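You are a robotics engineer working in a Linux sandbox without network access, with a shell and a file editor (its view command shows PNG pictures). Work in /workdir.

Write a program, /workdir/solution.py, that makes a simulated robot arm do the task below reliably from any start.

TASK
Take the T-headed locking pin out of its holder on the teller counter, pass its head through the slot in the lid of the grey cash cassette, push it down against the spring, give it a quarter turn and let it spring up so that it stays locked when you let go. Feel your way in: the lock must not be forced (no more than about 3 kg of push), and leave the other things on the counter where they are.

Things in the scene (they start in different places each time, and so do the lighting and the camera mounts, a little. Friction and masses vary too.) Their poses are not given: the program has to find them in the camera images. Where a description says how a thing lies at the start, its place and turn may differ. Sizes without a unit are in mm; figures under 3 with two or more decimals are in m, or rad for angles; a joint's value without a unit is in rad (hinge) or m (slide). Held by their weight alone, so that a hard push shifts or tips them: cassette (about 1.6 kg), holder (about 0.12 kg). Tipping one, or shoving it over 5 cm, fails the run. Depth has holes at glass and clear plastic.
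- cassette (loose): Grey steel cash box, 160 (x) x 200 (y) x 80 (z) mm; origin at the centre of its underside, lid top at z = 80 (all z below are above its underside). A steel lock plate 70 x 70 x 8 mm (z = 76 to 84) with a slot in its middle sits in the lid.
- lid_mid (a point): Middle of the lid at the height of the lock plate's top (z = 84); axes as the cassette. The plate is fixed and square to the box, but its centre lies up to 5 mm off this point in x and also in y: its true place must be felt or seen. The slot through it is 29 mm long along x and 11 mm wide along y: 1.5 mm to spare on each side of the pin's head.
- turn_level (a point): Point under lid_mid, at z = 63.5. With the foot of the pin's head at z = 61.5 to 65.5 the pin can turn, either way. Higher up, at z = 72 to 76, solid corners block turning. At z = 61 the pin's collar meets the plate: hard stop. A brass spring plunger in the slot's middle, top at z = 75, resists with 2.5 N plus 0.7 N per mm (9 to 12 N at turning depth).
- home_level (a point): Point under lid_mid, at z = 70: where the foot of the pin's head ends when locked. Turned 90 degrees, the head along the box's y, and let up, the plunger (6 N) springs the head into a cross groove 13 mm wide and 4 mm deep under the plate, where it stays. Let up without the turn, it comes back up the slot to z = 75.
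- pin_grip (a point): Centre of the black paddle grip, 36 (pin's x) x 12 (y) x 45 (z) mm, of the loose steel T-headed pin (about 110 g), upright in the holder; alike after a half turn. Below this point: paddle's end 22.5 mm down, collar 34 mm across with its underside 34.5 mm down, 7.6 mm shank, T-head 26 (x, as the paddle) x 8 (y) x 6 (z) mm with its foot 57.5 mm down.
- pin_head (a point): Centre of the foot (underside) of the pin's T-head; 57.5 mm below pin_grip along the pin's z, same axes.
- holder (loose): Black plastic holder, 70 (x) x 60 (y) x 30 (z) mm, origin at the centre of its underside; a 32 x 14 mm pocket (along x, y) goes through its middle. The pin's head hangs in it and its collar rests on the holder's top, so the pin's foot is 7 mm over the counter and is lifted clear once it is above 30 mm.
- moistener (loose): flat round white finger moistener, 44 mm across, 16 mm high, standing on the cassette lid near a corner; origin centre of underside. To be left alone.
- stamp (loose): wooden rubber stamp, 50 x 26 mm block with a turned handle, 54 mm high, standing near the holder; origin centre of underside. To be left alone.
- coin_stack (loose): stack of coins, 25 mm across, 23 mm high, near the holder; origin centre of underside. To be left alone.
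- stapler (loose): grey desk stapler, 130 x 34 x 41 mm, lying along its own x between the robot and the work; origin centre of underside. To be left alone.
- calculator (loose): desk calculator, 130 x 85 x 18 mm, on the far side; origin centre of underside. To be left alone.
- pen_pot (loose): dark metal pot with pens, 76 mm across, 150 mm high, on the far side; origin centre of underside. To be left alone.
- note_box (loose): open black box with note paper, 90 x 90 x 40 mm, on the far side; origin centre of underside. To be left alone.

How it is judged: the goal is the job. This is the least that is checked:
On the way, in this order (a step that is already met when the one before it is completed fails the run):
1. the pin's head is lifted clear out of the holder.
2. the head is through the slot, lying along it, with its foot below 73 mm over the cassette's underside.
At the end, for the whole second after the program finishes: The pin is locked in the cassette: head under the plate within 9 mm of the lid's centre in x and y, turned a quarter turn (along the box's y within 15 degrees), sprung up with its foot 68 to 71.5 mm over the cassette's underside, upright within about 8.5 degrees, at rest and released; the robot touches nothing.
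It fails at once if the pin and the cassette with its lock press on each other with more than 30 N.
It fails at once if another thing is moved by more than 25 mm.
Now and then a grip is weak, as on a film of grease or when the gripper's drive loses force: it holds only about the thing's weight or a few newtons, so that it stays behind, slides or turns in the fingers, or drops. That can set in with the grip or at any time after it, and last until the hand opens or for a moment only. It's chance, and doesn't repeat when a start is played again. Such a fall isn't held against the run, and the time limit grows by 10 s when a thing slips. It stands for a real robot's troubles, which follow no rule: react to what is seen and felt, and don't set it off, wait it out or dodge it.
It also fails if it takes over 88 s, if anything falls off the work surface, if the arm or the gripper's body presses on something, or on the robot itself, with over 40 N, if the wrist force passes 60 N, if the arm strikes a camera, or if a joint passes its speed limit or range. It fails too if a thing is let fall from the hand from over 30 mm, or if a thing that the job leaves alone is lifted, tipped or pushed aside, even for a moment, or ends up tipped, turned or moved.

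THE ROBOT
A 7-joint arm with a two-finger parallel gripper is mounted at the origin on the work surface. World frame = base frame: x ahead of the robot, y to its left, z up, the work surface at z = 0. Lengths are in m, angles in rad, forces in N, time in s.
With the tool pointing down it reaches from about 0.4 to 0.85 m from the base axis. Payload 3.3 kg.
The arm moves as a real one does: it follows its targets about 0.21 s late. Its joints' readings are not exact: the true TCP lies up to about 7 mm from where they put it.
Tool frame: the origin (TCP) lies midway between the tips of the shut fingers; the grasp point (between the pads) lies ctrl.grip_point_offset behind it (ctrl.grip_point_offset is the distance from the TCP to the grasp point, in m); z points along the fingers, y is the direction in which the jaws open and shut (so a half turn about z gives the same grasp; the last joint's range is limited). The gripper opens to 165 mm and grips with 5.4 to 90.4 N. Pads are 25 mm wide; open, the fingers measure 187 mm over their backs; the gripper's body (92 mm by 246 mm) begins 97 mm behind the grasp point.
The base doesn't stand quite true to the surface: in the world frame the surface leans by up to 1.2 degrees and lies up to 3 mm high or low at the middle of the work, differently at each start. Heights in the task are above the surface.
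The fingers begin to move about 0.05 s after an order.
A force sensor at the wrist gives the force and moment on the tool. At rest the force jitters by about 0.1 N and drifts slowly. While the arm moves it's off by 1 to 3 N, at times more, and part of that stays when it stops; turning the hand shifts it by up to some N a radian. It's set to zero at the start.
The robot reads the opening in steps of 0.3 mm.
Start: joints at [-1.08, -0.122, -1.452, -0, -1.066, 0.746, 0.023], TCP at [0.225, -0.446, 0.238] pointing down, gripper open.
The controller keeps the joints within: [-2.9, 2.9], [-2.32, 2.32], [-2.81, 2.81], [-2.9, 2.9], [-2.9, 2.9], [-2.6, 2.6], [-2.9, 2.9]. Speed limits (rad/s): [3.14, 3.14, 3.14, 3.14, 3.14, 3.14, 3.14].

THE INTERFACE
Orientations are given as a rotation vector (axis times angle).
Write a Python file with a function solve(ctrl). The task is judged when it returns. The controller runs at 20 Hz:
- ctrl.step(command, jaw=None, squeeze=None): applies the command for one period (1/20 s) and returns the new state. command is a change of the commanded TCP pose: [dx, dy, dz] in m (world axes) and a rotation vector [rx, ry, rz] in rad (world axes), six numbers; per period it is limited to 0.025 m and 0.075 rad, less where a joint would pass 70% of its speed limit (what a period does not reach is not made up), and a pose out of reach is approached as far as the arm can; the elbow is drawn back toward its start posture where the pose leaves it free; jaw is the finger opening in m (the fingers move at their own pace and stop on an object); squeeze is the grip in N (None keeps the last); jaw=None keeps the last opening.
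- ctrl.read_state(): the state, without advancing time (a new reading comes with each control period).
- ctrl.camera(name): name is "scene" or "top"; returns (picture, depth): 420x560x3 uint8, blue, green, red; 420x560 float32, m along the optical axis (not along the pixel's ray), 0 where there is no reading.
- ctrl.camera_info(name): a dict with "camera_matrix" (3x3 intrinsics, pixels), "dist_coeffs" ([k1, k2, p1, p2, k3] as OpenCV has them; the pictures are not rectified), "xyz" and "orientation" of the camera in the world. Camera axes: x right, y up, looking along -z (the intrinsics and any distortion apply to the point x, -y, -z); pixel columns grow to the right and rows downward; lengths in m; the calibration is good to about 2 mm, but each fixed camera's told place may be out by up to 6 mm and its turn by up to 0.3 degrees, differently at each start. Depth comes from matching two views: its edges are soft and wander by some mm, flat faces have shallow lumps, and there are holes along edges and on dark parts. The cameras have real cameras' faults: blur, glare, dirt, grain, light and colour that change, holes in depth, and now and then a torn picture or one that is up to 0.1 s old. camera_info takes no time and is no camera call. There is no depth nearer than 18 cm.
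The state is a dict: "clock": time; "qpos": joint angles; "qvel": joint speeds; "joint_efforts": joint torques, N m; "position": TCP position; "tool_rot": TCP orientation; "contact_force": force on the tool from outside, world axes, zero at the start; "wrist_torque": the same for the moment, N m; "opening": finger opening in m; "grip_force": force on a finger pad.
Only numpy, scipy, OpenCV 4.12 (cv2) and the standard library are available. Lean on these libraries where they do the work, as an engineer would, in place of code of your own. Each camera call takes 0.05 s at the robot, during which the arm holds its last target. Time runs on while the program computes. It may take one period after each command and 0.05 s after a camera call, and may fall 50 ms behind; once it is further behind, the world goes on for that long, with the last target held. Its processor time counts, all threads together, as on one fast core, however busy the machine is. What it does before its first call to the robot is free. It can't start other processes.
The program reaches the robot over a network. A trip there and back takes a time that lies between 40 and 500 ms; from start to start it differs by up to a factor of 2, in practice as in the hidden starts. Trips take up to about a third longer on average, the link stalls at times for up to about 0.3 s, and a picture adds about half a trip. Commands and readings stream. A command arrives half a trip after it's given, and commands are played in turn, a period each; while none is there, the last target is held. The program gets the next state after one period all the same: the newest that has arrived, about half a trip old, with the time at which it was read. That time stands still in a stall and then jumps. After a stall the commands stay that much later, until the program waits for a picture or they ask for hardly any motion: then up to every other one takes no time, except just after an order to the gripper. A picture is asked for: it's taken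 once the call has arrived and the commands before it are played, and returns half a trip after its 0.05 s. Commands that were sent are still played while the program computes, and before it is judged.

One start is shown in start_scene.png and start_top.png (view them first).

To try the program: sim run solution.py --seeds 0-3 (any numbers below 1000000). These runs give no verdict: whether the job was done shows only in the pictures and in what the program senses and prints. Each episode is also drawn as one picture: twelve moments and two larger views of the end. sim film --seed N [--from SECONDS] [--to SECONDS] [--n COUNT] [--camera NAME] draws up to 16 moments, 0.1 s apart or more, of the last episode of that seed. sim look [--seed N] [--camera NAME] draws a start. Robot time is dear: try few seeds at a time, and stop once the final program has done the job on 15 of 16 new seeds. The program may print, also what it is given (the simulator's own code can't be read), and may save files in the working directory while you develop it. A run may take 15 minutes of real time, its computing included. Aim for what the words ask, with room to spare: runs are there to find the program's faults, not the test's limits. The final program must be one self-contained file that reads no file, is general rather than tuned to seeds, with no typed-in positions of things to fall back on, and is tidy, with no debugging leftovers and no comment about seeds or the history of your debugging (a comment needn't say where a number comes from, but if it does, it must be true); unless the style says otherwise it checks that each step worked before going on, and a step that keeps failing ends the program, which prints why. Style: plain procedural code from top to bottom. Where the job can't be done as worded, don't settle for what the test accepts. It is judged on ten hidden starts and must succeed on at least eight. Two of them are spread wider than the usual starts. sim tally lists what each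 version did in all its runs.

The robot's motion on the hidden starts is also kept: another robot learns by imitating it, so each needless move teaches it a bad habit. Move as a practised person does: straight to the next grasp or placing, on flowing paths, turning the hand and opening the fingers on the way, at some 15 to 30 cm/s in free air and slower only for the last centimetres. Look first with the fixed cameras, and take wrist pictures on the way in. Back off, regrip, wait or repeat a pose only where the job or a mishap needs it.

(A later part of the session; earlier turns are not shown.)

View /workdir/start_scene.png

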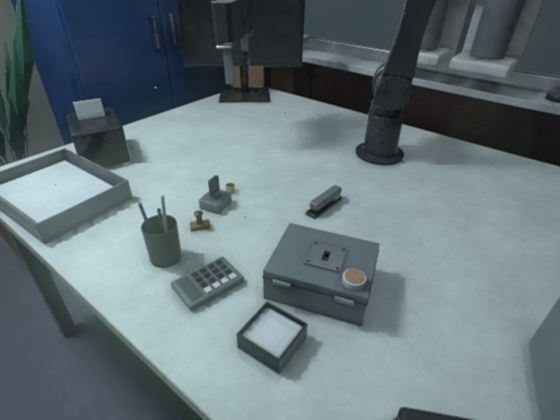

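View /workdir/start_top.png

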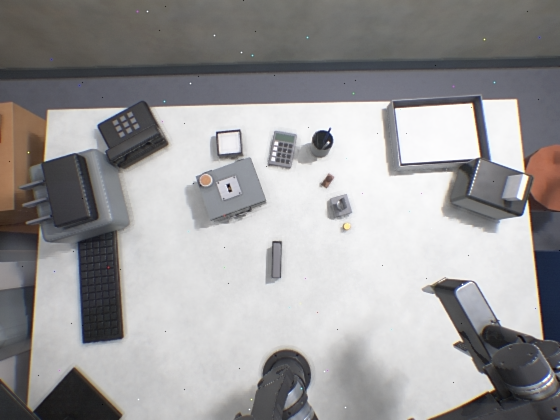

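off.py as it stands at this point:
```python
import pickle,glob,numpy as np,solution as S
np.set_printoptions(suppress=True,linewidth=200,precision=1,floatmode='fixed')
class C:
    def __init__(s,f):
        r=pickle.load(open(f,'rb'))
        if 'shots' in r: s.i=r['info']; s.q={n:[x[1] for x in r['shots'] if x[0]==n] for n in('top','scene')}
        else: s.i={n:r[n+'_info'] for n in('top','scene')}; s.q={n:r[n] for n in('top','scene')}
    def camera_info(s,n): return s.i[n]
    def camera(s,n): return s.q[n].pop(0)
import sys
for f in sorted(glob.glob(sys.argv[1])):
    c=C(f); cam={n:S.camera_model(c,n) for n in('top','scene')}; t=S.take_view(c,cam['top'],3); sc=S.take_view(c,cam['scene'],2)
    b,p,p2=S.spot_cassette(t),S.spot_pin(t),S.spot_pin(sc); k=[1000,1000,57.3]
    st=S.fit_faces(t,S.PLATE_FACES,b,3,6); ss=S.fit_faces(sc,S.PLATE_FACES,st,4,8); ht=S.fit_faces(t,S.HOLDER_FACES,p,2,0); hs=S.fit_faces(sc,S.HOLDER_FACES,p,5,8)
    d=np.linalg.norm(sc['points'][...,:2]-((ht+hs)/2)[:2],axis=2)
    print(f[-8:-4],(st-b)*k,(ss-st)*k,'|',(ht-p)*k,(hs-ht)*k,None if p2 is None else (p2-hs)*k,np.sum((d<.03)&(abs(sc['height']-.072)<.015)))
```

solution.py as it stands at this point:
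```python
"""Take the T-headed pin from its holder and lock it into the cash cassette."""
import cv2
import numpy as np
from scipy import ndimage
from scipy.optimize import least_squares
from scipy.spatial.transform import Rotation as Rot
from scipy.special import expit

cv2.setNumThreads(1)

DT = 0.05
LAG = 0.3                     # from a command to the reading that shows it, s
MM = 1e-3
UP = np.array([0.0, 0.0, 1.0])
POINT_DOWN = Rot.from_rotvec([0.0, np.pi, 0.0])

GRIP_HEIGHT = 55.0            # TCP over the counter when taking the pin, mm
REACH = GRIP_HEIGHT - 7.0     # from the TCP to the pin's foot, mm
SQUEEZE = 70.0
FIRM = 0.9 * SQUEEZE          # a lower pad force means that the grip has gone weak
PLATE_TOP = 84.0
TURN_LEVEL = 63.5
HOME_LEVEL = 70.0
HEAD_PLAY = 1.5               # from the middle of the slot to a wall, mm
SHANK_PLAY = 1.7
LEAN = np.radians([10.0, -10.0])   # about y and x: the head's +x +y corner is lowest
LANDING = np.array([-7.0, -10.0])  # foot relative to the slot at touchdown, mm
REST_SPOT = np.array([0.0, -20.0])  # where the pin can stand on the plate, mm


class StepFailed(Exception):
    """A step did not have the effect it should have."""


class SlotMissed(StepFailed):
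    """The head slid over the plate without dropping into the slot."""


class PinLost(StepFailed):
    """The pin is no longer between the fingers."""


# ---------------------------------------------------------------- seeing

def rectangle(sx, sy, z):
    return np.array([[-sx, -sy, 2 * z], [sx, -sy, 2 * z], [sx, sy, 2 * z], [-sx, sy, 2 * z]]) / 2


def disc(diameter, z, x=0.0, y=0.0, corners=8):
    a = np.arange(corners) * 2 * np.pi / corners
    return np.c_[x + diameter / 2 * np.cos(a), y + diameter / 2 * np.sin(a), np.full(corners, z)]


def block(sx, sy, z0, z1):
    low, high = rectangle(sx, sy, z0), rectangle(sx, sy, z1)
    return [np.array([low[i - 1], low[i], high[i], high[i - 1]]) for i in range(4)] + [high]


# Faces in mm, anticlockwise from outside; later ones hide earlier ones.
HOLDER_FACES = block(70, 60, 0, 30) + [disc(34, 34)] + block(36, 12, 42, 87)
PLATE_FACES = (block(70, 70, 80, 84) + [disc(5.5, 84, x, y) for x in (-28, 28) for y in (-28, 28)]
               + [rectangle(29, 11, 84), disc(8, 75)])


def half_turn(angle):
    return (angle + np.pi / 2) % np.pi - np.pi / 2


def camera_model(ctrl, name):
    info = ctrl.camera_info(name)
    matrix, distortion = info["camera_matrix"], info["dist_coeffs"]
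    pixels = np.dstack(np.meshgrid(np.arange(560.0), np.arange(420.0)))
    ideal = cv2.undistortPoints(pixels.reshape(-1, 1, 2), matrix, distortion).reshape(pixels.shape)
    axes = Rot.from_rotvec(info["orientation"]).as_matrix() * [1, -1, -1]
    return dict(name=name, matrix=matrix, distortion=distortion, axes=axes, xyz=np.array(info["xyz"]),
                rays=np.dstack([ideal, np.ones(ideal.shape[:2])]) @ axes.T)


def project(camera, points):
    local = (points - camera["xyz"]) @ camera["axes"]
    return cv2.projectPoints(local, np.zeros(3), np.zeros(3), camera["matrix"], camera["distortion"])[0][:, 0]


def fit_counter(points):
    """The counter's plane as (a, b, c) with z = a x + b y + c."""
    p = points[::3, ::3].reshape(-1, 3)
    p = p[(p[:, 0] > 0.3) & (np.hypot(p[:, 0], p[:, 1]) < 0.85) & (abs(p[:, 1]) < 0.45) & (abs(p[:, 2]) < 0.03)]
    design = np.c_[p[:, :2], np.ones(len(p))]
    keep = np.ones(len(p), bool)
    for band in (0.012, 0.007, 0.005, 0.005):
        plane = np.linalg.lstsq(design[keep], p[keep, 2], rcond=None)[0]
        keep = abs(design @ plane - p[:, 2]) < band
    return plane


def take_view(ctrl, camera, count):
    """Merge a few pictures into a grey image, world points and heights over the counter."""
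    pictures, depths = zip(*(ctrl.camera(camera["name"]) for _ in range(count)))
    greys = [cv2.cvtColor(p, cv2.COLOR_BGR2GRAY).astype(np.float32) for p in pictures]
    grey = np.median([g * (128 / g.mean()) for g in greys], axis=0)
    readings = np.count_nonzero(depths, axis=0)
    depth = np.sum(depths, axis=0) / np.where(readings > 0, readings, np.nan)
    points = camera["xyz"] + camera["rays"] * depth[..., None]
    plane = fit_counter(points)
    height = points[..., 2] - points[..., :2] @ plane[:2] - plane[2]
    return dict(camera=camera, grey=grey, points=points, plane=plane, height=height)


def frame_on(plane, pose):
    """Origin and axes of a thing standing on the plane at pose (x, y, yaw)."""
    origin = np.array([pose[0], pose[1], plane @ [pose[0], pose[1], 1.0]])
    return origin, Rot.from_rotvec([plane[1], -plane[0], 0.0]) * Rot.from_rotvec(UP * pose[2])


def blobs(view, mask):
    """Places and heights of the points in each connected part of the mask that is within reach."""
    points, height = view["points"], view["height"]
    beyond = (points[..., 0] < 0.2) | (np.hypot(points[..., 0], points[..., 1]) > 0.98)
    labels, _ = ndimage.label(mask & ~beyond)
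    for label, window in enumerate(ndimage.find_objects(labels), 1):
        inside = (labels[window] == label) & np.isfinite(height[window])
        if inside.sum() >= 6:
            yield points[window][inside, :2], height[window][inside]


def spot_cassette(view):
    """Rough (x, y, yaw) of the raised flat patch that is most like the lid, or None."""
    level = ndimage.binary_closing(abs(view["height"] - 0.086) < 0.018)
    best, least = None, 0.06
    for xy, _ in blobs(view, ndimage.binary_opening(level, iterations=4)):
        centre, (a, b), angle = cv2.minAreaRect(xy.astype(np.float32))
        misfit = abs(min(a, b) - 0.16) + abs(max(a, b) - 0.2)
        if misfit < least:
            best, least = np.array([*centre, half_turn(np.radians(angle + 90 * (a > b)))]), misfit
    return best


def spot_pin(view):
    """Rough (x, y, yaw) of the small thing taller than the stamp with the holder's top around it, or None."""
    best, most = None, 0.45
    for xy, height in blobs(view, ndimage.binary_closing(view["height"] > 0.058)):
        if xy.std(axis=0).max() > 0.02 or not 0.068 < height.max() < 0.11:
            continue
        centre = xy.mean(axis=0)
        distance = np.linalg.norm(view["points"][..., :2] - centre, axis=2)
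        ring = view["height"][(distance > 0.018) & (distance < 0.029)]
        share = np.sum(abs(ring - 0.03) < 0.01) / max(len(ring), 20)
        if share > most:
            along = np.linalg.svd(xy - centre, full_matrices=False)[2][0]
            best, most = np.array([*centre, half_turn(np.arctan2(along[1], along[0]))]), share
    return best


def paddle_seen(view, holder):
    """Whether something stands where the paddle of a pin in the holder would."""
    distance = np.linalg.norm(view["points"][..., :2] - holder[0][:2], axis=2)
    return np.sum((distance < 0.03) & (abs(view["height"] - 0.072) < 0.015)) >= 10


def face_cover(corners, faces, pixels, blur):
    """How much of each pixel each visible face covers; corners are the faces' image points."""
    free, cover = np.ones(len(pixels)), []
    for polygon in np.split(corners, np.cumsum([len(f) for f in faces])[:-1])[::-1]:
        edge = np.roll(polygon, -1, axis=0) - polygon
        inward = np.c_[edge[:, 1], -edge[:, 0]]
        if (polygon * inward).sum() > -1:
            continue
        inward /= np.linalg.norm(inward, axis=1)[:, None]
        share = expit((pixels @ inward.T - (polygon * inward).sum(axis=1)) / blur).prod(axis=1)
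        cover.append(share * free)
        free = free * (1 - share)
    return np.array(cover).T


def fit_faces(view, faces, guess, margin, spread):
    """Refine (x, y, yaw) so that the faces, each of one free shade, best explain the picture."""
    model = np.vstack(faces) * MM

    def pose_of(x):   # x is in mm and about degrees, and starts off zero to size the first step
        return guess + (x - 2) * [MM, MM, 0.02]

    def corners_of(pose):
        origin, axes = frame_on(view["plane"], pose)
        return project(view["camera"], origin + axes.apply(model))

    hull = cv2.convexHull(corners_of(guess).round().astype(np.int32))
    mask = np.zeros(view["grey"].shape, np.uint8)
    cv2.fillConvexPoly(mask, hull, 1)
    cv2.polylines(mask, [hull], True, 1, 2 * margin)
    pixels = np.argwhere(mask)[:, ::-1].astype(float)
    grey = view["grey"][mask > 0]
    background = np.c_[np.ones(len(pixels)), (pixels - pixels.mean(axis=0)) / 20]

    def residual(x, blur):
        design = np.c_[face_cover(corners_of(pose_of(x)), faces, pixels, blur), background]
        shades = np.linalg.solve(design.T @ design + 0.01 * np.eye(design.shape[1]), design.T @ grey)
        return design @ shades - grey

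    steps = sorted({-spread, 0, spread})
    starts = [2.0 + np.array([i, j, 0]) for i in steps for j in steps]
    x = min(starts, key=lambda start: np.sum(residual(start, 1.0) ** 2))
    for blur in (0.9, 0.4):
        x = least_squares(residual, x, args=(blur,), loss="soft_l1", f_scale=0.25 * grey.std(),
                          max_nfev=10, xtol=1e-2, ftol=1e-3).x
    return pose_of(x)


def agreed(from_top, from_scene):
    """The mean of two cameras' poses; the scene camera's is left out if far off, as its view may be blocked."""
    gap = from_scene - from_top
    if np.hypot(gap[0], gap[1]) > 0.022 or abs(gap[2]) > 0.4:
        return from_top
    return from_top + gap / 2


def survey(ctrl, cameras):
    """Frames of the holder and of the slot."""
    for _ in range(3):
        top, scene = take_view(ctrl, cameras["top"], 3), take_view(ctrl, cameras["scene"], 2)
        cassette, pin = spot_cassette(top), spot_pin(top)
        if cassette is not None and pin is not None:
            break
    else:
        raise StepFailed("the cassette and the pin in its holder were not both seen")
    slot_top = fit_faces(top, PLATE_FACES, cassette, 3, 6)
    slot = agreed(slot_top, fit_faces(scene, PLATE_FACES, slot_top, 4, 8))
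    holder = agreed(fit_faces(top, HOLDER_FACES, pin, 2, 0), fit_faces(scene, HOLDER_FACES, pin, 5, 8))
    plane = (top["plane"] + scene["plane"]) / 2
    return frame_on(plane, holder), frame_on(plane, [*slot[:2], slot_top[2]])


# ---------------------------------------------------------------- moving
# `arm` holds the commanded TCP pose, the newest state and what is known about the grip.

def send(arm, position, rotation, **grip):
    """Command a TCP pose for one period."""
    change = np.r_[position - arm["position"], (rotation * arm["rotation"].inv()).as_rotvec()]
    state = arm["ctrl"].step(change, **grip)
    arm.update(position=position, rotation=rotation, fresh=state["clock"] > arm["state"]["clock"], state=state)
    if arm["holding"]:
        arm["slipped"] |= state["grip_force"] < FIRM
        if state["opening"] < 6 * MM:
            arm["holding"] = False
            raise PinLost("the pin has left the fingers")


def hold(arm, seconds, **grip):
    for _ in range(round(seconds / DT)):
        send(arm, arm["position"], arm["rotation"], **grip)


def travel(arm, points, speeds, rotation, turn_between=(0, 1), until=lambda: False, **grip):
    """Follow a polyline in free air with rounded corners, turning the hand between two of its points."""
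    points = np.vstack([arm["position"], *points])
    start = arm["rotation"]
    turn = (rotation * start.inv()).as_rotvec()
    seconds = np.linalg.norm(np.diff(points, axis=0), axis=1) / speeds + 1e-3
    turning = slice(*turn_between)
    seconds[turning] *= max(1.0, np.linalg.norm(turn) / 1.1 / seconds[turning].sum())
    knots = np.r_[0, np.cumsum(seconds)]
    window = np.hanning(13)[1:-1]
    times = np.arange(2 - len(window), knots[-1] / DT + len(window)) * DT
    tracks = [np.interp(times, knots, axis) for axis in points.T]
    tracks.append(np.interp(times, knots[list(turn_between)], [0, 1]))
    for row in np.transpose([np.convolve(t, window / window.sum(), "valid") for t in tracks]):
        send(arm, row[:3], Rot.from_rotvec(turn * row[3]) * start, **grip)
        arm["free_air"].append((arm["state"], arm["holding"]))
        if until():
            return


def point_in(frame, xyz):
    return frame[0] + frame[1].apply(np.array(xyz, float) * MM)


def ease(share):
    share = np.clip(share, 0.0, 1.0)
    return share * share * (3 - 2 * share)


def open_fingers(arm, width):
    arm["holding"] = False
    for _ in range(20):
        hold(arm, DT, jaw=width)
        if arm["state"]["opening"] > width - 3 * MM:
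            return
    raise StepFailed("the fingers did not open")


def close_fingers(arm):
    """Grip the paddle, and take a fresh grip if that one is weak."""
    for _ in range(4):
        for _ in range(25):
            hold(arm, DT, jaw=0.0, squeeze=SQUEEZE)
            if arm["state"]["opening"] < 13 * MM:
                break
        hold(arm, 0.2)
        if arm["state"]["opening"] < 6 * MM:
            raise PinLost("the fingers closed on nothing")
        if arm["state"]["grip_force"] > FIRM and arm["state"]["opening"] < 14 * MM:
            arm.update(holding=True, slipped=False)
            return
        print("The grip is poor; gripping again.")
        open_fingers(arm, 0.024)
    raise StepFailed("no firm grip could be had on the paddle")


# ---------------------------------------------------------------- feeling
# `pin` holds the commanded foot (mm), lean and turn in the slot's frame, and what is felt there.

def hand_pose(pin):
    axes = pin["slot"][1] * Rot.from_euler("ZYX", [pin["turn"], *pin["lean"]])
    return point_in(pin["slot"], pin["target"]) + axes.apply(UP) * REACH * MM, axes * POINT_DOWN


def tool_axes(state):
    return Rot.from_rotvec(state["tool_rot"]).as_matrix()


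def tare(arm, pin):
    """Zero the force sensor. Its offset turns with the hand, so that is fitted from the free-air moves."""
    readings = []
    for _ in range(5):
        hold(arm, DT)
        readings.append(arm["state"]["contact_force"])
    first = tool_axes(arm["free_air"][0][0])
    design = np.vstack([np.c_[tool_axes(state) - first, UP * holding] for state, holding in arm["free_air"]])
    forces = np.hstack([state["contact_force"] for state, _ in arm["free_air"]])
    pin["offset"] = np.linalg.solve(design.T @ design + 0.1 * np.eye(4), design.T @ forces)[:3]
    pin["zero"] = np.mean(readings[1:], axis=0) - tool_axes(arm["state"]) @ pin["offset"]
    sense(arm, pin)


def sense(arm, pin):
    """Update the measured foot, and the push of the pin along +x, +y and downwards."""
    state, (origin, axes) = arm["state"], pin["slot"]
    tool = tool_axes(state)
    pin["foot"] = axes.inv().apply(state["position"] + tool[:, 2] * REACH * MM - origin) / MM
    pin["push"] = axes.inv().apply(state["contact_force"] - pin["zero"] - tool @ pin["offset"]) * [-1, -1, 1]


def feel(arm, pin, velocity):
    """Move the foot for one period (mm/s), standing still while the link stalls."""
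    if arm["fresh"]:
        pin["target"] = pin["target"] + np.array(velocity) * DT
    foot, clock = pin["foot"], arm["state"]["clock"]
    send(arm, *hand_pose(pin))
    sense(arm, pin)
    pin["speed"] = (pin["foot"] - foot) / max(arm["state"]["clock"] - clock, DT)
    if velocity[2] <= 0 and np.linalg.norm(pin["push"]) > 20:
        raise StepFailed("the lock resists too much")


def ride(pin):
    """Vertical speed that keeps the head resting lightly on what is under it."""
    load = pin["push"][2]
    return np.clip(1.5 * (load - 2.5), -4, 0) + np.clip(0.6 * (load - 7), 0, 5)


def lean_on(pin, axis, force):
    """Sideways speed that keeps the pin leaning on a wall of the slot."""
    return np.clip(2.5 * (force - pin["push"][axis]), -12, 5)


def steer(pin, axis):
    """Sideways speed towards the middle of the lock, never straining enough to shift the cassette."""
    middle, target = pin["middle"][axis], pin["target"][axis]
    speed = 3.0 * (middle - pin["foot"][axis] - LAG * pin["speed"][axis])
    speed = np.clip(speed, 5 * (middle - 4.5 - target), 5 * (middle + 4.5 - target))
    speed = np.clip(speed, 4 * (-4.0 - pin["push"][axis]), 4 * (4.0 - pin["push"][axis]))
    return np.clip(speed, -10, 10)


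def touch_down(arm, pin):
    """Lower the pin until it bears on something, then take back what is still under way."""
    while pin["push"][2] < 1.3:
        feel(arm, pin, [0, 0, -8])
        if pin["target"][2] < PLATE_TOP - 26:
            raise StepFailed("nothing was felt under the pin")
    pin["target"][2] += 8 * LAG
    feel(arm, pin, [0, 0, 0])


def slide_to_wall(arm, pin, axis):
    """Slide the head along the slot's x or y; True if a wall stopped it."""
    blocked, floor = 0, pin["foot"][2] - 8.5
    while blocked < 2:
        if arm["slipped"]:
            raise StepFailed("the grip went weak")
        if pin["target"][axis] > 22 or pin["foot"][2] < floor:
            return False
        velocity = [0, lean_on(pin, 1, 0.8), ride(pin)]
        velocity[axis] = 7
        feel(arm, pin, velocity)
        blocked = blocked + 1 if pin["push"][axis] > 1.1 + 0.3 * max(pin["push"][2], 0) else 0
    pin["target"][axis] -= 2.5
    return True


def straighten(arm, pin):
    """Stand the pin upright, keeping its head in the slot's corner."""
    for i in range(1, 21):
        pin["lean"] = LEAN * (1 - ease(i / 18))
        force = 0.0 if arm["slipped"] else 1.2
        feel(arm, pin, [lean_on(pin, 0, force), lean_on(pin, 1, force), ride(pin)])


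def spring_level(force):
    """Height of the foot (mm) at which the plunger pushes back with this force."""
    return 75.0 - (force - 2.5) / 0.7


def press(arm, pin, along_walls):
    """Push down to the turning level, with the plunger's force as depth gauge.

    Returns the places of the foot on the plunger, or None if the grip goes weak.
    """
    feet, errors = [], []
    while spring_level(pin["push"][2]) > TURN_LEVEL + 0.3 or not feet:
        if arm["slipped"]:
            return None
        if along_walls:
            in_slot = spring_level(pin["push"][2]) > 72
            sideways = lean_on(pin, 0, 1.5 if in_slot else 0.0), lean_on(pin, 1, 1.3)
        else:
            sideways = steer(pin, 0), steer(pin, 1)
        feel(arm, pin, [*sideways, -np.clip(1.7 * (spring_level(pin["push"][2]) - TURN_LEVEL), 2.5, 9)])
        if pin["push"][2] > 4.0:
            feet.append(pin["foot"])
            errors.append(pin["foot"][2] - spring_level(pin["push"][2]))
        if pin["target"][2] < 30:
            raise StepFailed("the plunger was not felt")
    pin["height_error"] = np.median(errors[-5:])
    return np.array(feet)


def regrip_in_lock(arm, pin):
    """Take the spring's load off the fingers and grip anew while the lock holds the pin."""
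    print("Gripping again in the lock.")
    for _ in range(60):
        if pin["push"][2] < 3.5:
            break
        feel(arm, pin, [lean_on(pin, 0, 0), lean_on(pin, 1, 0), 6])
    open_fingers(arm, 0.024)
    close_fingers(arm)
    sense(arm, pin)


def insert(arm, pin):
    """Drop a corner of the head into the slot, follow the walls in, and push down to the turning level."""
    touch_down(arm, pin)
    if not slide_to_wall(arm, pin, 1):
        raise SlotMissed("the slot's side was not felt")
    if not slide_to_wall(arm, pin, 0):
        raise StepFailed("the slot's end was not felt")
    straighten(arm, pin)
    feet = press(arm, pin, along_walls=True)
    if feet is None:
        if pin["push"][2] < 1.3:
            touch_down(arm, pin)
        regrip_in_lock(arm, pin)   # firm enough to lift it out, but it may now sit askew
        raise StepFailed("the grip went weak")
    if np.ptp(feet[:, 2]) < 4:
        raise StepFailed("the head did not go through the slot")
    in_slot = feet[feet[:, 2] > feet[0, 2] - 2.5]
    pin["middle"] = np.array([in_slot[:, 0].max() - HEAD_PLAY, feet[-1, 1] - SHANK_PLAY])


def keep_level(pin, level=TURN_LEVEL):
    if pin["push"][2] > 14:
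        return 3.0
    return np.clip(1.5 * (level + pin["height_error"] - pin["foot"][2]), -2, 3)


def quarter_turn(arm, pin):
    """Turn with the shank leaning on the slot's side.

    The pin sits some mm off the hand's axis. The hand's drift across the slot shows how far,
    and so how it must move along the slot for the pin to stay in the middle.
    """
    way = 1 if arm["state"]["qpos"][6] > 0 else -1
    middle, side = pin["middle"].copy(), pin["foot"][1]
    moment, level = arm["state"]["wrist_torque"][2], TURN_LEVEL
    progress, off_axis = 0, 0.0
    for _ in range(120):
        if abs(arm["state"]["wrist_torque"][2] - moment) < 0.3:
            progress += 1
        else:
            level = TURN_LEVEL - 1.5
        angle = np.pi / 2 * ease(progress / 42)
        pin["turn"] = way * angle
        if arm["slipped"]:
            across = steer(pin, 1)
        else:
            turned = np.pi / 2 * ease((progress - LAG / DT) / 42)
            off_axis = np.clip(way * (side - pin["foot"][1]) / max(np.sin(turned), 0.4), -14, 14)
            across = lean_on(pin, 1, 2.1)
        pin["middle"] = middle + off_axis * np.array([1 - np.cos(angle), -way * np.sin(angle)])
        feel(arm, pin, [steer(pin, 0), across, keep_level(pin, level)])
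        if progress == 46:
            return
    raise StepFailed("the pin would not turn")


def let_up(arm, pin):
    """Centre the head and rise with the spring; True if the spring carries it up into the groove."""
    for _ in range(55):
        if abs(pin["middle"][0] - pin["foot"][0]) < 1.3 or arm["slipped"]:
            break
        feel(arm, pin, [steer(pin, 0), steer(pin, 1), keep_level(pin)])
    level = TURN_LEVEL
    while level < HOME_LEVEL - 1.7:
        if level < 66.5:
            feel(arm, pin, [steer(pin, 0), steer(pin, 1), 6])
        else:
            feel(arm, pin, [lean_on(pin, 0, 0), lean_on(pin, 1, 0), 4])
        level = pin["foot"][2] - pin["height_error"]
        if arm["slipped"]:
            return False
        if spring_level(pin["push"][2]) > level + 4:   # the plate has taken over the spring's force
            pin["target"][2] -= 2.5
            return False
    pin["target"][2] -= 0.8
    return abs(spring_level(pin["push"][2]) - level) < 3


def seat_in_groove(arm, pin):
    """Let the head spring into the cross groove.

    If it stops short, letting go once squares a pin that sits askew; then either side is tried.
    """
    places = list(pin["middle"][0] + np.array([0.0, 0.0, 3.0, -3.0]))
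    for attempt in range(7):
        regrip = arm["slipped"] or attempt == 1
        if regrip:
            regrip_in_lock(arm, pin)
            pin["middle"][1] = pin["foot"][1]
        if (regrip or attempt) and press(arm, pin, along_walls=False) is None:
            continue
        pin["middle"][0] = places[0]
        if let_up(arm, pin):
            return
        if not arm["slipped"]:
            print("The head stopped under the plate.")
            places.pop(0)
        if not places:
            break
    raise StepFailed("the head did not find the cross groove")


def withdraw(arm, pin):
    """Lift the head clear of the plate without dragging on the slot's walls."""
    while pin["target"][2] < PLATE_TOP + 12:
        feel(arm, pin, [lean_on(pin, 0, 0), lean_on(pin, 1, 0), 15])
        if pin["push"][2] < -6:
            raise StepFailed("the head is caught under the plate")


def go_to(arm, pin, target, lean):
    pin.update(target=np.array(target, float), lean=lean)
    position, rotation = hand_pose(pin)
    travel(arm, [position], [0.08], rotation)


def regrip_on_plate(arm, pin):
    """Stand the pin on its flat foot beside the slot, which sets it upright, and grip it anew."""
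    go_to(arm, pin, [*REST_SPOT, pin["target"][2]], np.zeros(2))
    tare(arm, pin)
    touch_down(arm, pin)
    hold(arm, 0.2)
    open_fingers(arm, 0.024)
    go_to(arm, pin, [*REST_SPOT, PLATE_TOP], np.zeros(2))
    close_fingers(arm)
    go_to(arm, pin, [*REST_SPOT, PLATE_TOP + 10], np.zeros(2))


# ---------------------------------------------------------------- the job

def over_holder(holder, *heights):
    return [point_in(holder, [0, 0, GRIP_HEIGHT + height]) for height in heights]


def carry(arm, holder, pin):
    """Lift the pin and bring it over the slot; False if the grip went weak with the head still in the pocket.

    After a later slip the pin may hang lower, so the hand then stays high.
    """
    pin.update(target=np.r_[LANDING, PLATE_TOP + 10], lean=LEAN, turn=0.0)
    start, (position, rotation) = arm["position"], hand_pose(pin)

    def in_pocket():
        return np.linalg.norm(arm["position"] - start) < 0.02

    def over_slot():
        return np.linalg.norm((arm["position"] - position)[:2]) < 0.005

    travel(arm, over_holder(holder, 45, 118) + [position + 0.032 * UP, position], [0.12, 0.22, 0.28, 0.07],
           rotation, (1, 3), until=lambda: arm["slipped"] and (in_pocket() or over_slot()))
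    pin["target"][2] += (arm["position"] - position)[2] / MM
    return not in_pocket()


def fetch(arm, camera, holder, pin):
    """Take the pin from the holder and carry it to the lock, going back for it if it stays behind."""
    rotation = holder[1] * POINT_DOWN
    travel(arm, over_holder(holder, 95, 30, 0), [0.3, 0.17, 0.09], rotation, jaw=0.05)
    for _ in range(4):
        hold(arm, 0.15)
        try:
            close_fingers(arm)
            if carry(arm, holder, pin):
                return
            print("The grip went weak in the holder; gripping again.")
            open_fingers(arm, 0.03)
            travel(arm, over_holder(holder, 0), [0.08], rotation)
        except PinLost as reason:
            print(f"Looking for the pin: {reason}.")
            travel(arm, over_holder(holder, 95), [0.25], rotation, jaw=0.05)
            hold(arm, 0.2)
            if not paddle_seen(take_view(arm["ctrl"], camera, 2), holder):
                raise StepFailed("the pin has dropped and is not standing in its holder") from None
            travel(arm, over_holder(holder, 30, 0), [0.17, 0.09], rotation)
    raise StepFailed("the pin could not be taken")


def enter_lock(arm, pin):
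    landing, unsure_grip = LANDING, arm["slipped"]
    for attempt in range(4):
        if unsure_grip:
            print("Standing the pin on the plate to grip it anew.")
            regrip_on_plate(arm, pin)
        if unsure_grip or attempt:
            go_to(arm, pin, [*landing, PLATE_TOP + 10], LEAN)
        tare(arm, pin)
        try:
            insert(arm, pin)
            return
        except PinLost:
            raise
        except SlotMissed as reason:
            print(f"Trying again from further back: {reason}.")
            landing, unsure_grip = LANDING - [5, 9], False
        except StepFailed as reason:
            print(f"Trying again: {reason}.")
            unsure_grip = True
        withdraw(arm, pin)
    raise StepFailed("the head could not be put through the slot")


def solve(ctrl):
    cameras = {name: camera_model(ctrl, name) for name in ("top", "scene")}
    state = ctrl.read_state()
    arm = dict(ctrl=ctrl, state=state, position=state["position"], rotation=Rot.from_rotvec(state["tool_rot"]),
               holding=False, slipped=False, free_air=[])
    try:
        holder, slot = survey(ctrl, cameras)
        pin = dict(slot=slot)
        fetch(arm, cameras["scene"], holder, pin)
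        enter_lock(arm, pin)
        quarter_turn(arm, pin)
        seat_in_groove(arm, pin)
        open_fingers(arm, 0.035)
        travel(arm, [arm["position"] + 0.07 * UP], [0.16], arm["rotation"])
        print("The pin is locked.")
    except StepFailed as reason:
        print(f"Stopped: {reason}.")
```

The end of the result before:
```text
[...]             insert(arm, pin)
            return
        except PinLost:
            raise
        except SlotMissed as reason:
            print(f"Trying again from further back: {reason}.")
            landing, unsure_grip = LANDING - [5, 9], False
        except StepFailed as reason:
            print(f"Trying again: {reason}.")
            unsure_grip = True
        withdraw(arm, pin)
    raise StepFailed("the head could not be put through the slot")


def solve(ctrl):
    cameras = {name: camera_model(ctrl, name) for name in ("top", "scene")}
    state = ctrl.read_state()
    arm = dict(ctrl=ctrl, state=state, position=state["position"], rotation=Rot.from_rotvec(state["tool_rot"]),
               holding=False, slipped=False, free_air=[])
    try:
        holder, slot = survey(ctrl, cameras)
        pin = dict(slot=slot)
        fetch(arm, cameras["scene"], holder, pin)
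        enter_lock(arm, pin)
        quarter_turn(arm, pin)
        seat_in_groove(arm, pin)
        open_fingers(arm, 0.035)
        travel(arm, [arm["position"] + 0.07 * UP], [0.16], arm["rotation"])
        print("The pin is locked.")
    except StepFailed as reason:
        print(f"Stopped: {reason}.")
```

```bash
cd /workdir; cat > pot.py <<'E'
exec(open('off.py').read().split('import sys')[0])
for f in sorted(glob.glob('data/g_*')+glob.glob('data/r_*')):
    c=C(f); cam={n:S.camera_model(c,n) for n in('top','scene')}; t=S.take_view(c,cam['top'],3); sc=S.take_view(c,cam['scene'],2)
    b,p=S.spot_cassette(t),S.spot_pin(t); out=[]
    for v in (t,sc):
        P=v['points']; m=(v['height']>.11)&(P[...,0]>.55)&(P[...,0]<.9)&(abs(P[...,1])<.38); q=P[m][:,:2]
        d=b[:2]-p[:2]; u=np.clip((q-p[:2])@d/(d@d),0,1); out+=[len(q),v['height'][m].max()*1000,np.linalg.norm(q-p[:2]-u[:,None]*d,axis=1).min()*1000,np.linalg.norm(q-p[:2],axis=1).min()*1000] if len(q) else [0,0,0,0]
    n=[len(xy) for xy,h in S.blobs(t,S.ndimage.binary_closing(t['height']>.058)) if np.linalg.norm(xy.mean(0)-p[:2])<.003]
    print(f[-8:-4],np.round(out),np.median(q,0)*1000,n)
E
python3 pot.py
```

```text
7045 [  7.0 126.0 324.0 586.0  67.0 136.0 257.0 580.0] [ 797.0 -226.5] [58]
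5961 [  6.0 120.0 309.0 350.0  71.0 138.0 253.0 308.0] [ 772.2 -124.9] [48]
6492 [  6.0 118.0 313.0 313.0  51.0 135.0 292.0 292.0] [ 736.3 -232.1] [44]
0744 [  5.0 121.0 212.0 341.0  97.0 138.0 200.0 347.0] [ 773.9 -175.3] [48]
1061 [  7.0 118.0 209.0 210.0  93.0 142.0 171.0 173.0] [ 843.7 -149.9] [42]
3783 [  2.0 114.0 214.0 214.0  71.0 135.0 176.0 176.0] [ 804.6 -258.8] [35]
2115 [  8.0 120.0 161.0 599.0  80.0 137.0 121.0 564.0] [ 738.8 -181.3] [64]
3449 [ 10.0 123.0 223.0 382.0  69.0 138.0 188.0 377.0] [ 722.7 -135.7] [44]
2103 [  3.0 123.0 206.0 207.0  51.0 130.0 168.0 168.0] [ 758.7 -245.2] [49]
7251 [  8.0 118.0 229.0 229.0  57.0 138.0 188.0 188.0] [ 751.0 -178.1] [42]
7183 [  5.0 121.0 371.0 394.0  63.0 131.0 333.0 337.0] [ 773.9 -237.9] [48]
9144 [  3.0 115.0 204.0 398.0  75.0 134.0 161.0 354.0] [ 772.7 -214.8] [41]
8661 [  4.0 115.0 266.0 493.0  53.0 131.0 236.0 489.0] [ 762.4 -220.6] [40]
3709 [  8.0 128.0 182.0 412.0  85.0 138.0 143.0 412.0] [ 788.5 -144.4] [46]
9961 [  7.0 123.0 177.0 207.0  72.0 136.0 117.0 127.0] [ 774.5 -173.8] [39]
8631 [  2.0 111.0 201.0 449.0  66.0 134.0 146.0 406.0] [ 726.3 -172.5] [48]
0144 [  5.0 121.0 306.0 349.0  78.0 136.0 253.0 306.0] [ 775.5 -127.5] [43]
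0266 [  1.0 113.0 178.0 178.0  76.0 136.0 174.0 174.0] [ 791.1 -261.7] [32]
0371 [  4.0 119.0 231.0 245.0  55.0 134.0 173.0 174.0] [ 801.8 -183.9] [59]
0963 [ 10.0 124.0 226.0 382.0  81.0 140.0 191.0 376.0] [ 723.7 -125.4] [46]
1073 [  2.0 117.0 207.0 402.0  54.0 137.0 164.0 351.0] [ 774.7 -214.2] [49]
1461 [  4.0 120.0 371.0 393.0  74.0 132.0 331.0 336.0] [ 770.0 -240.7] [50]
2037 [  3.0 121.0 310.0 310.0  57.0 135.0 291.0 291.0] [ 734.1 -227.6] [41]
3066 [  5.0 115.0 258.0 258.0  63.0 128.0 230.0 230.0] [ 749.1 -246.3] [36]
3075 [  7.0 118.0 206.0 207.0  57.0 131.0 185.0 186.0] [ 760.3 -234.6] [48]
3596 [  3.0 114.0 194.0 395.0  58.0 134.0 170.0 371.0] [ 740.5 -214.9] [43]
3613 [  9.0 120.0 209.0 344.0  94.0 136.0 199.0 345.0] [ 773.9 -176.6] [50]
4113 [  6.0 120.0 329.0 589.0  82.0 136.0 245.0 579.0] [ 797.1 -234.1] [59]
4555 [  4.0 115.0 209.0 209.0  61.0 133.0 182.0 182.0] [ 774.2 -223.8] [51]
5444 [  5.0 123.0 162.0 596.0  83.0 136.0 135.0 564.0] [ 741.0 -178.9] [61]
5901 [  6.0 122.0 319.0 329.0  59.0 132.0 263.0 264.0] [ 786.7 -208.5] [54]
6044 [ 11.0 120.0 141.0 290.0  71.0 136.0 112.0 285.0] [ 726.8 -193.8] [45]
6560 [  7.0 118.0 237.0 434.0  83.0 134.0 208.0 396.0] [ 759.4 -152.7] [52]
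7848 [  7.0 120.0 230.0 230.0  55.0 136.0 186.0 187.0] [ 746.6 -181.1] [41]
8956 [  8.0 120.0 203.0 229.0  67.0 132.0 158.0 184.0] [ 722.7 -180.0] [48]
9310 [  5.0 116.0 213.0 213.0 109.0 141.0 167.0 167.0] [ 846.0 -147.0] [43]
```

```bash
cd /workdir; python3 - <<'E'
s=open('solution.py').read()
s=s.replace('open_fingers(arm, 0.024)','open_fingers(arm, LOOSE)')
s=s.replace('PLATE_TOP = 84.0\n','LOOSE = 0.024                 # opening that frees the paddle but would catch it tipping, m\nPLATE_TOP = 84.0              # heights of the foot over the cassette\'s underside, mm\n')
s=s.replace('never straining enough to shift the cassette.','limiting the strain so as not to drag the cassette.')
s=s.replace('def enter_lock(arm, pin):\n','def enter_lock(arm, pin):\n    """Put the head through the slot, backing out for another try if that goes wrong."""\n')
s=s.replace('def keep_level(pin, level=TURN_LEVEL):\n','def keep_level(pin, level=TURN_LEVEL):\n    """Vertical speed that holds the foot at a level, backing off from the hard stop."""\n')
s=s.replace('def hand_pose(pin):\n','def hand_pose(pin):\n    """The TCP pose that puts the pin\'s foot on its target."""\n')
s=s.replace('"""Take the T-headed pin from its holder and lock it into the cash cassette."""','''"""Take the T-headed pin from its holder and lock it into the cash cassette.

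The fixed cameras place the holder and the slot to within about a centimetre; the rest is done by feel.
The pin comes in leaning so that one corner of its head drops into the slot, slides to the slot's side
and end, is stood upright, pushed down, turned, and let up into the cross groove.
"""''')
open('solution.py','w').write(s)
E
sim run solution.py --seeds 2000-2015 > fin.txt; grep -v -e drawn -e printed fin.txt | sed 's/peaks.*limit)://'
python3 - <<'E'
import cv2,numpy as np,re
fs=re.findall(r'picture: (\S+)',open('/workdir/fin.txt').read()); T=[]
for f in fs:
    t=cv2.imread(f)[750:1050,740:1140]; t=cv2.resize(t,None,fx=1.25,fy=1.25,interpolation=cv2.INTER_CUBIC); cv2.putText(t,f[-8:-4],(4,20),0,.7,(0,255,255),2); T.append(t)
cv2.imwrite('/workdir/pics/fin.png',np.vstack([np.hstack(T[i:i+4]) for i in range(0,16,4)]))
E
```

View /workdir/pics/fin.png

```text
seed 2000: ran (23.95 s, 0.25 s of it while the program computed)
   {'wrist_N': 9.64, 'joint_speed': 0.35}
    The grip is poor; gripping again.
    The pin is locked.
seed 2001: ran (22.86 s, 0.23 s of it while the program computed)
   {'wrist_N': 10.27, 'joint_speed': 0.35}
    The pin is locked.
seed 2002: ran (24.52 s, 0.27 s of it while the program computed)
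   {'wrist_N': 9.94, 'joint_speed': 0.35}
    The pin is locked.
seed 2003: ran (23.09 s, 0.25 s of it while the program computed)
   {'wrist_N': 9.58, 'joint_speed': 0.36}
    The pin is locked.
seed 2004: ran (21.95 s, 0.27 s of it while the program computed)
   {'wrist_N': 9.41, 'joint_speed': 0.35}
    The pin is locked.
seed 2005: ran (23.02 s, 0.23 s of it while the program computed)
   {'wrist_N': 10.7, 'joint_speed': 0.35}
    The pin is locked.
seed 2006: ran (21.92 s, 0.27 s of it while the program computed)
   {'wrist_N': 9.34, 'joint_speed': 0.35}
    The pin is locked.
seed 2007: ran (22.72 s, 0.27 s of it while the program computed)
   {'wrist_N': 9.89, 'joint_speed': 0.36}
    The pin is locked.
seed 2008: ran (24.62 s, 0.18 s of it while the program computed)
   {'wrist_N': 10.32, 'joint_speed': 0.36}
    The grip is poor; gripping again.
    The pin is locked.
seed 2009: ran (22.38 s, 0.19 s of it while the program computed)
   {'wrist_N': 11.1, 'joint_speed': 0.36}
    The grip is poor; gripping again.
    The grip is poor; gripping again.
    The pin is locked.
seed 2010: ran (24.53 s, 0.23 s of it while the program computed)
   {'wrist_N': 9.85, 'joint_speed': 0.35}
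    The pin is locked.
seed 2011: ran (22.61 s, 0.2 s of it while the program computed)
   {'wrist_N': 10.18, 'joint_speed': 0.35}
    The pin is locked.
seed 2012: ran (22.34 s, 0.17 s of it while the program computed)
   {'wrist_N': 11.17, 'joint_speed': 0.36}
    The pin is locked.
seed 2013: ran (22.88 s, 0.22 s of it while the program computed)
   {'wrist_N': 9.73, 'joint_speed': 0.35}
    The pin is locked.
seed 2014: ran (24.11 s, 0.24 s of it while the program computed)
   {'wrist_N': 10.64, 'joint_speed': 0.36}
    The pin is locked.
seed 2015: ran (22.74 s, 0.2 s of it while the program computed)
   {'wrist_N': 10.56, 'joint_speed': 0.35}
    The pin is locked.
16 run
```

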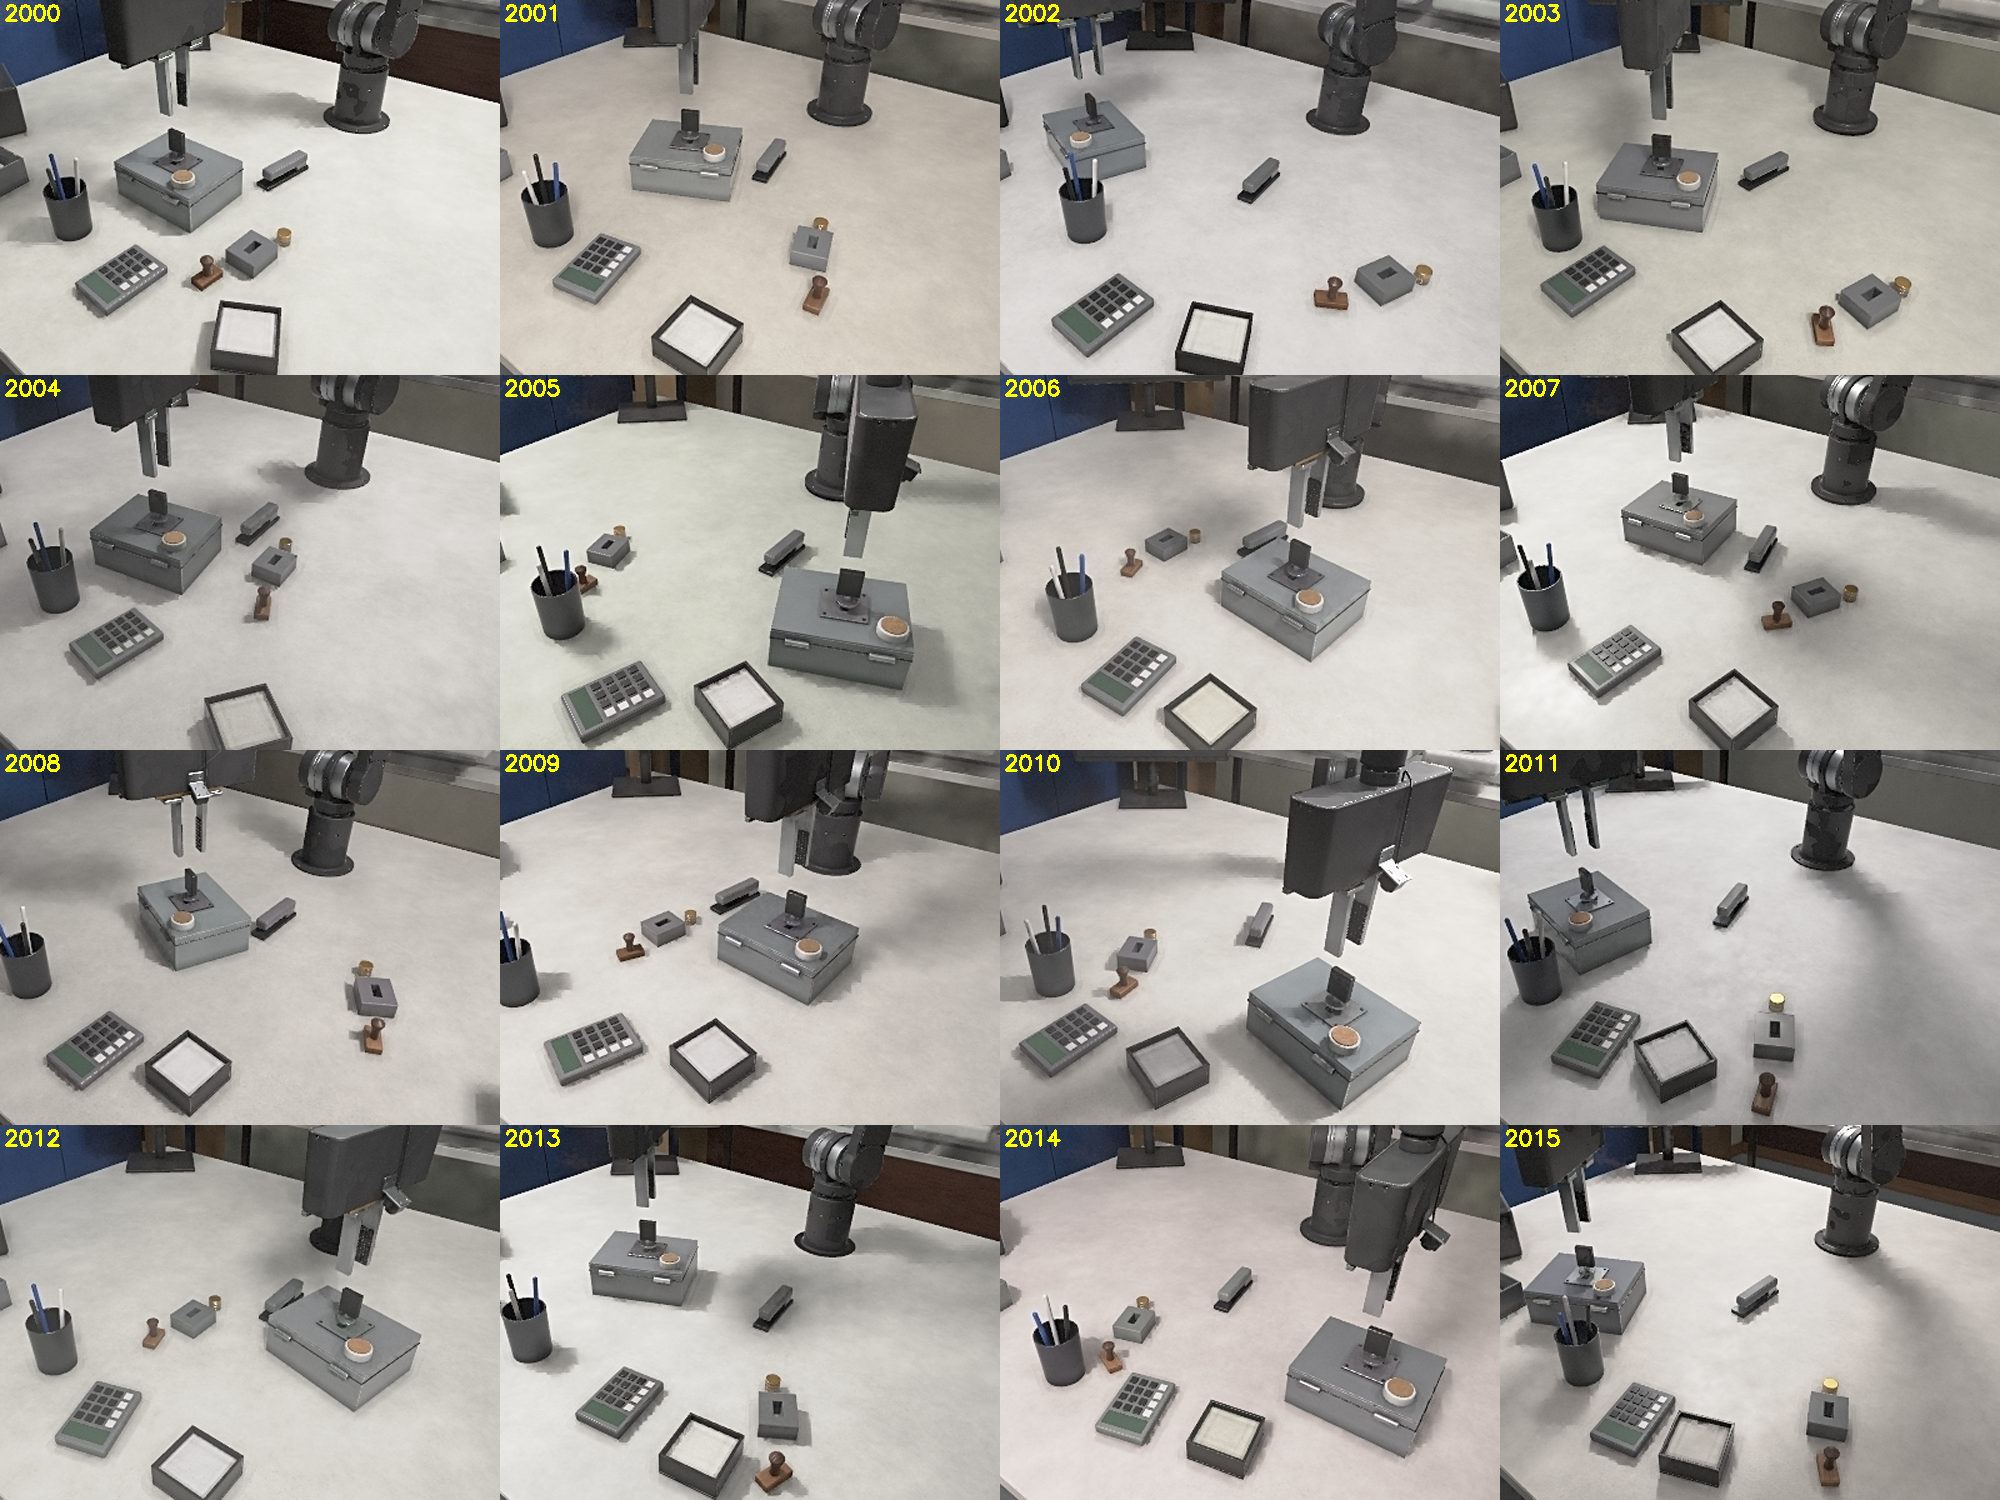

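```bash
cd /workdir; sim tally | tail -30; grep -n -i -e seed -e pickle -e 'open(' solution.py; wc -l solution.py
```

```text
versions 1-1: 4 runs
version 2, grab.py: 12 runs, on seeds 4-15; peak wrist force 0 N, highest fall 0 mm, largest shift of a thing to be left alone 0 mm
version 3, exp1.py: 2 runs, on seeds 0-1; peak wrist force 14 N, highest fall 0 mm, largest shift of a thing to be left alone 0 mm
version 4, exp2.py: 4 runs, on seeds 0-3; peak wrist force 60 N, highest fall 0 mm, largest shift of a thing to be left alone 5 mm
version 5, dev.py: 4 runs, on seeds 0-3; peak wrist force 12 N, highest fall 0 mm, largest shift of a thing to be left alone 36 mm
version 6, dev.py: 4 runs, on seeds 0-3; peak wrist force 12 N, highest fall 0 mm, largest shift of a thing to be left alone 2 mm
version 7, dev.py: 8 runs, on seeds 4-11; peak wrist force 11 N, highest fall 0 mm, largest shift of a thing to be left alone 6 mm
version 8, dev.py: 8 runs, on seeds 0-7; peak wrist force 20 N, highest fall 0 mm, largest shift of a thing to be left alone 4 mm
version 9, dev.py: 6 runs, on seeds 0-5; peak wrist force 14 N, highest fall 0 mm, largest shift of a thing to be left alone 5 mm
version 10, dev.py: 1 runs, on seeds 0; peak wrist force 19 N, highest fall 0 mm, largest shift of a thing to be left alone 9 mm
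version 11, dev.py: 8 runs, on seeds 100-107; peak wrist force 11 N, highest fall 0 mm, largest shift of a thing to be left alone 3 mm
version 12, dev.py: 3 runs, on seeds 0-1,4; peak wrist force 11 N, highest fall 1 mm, largest shift of a thing to be left alone 6 mm
version 13, solution.py as it stands: 16 runs, on seeds 2000-2015; peak wrist force 11 N, highest fall 0 mm, largest shift of a thing to be left alone 4 mm
675 solution.py
```

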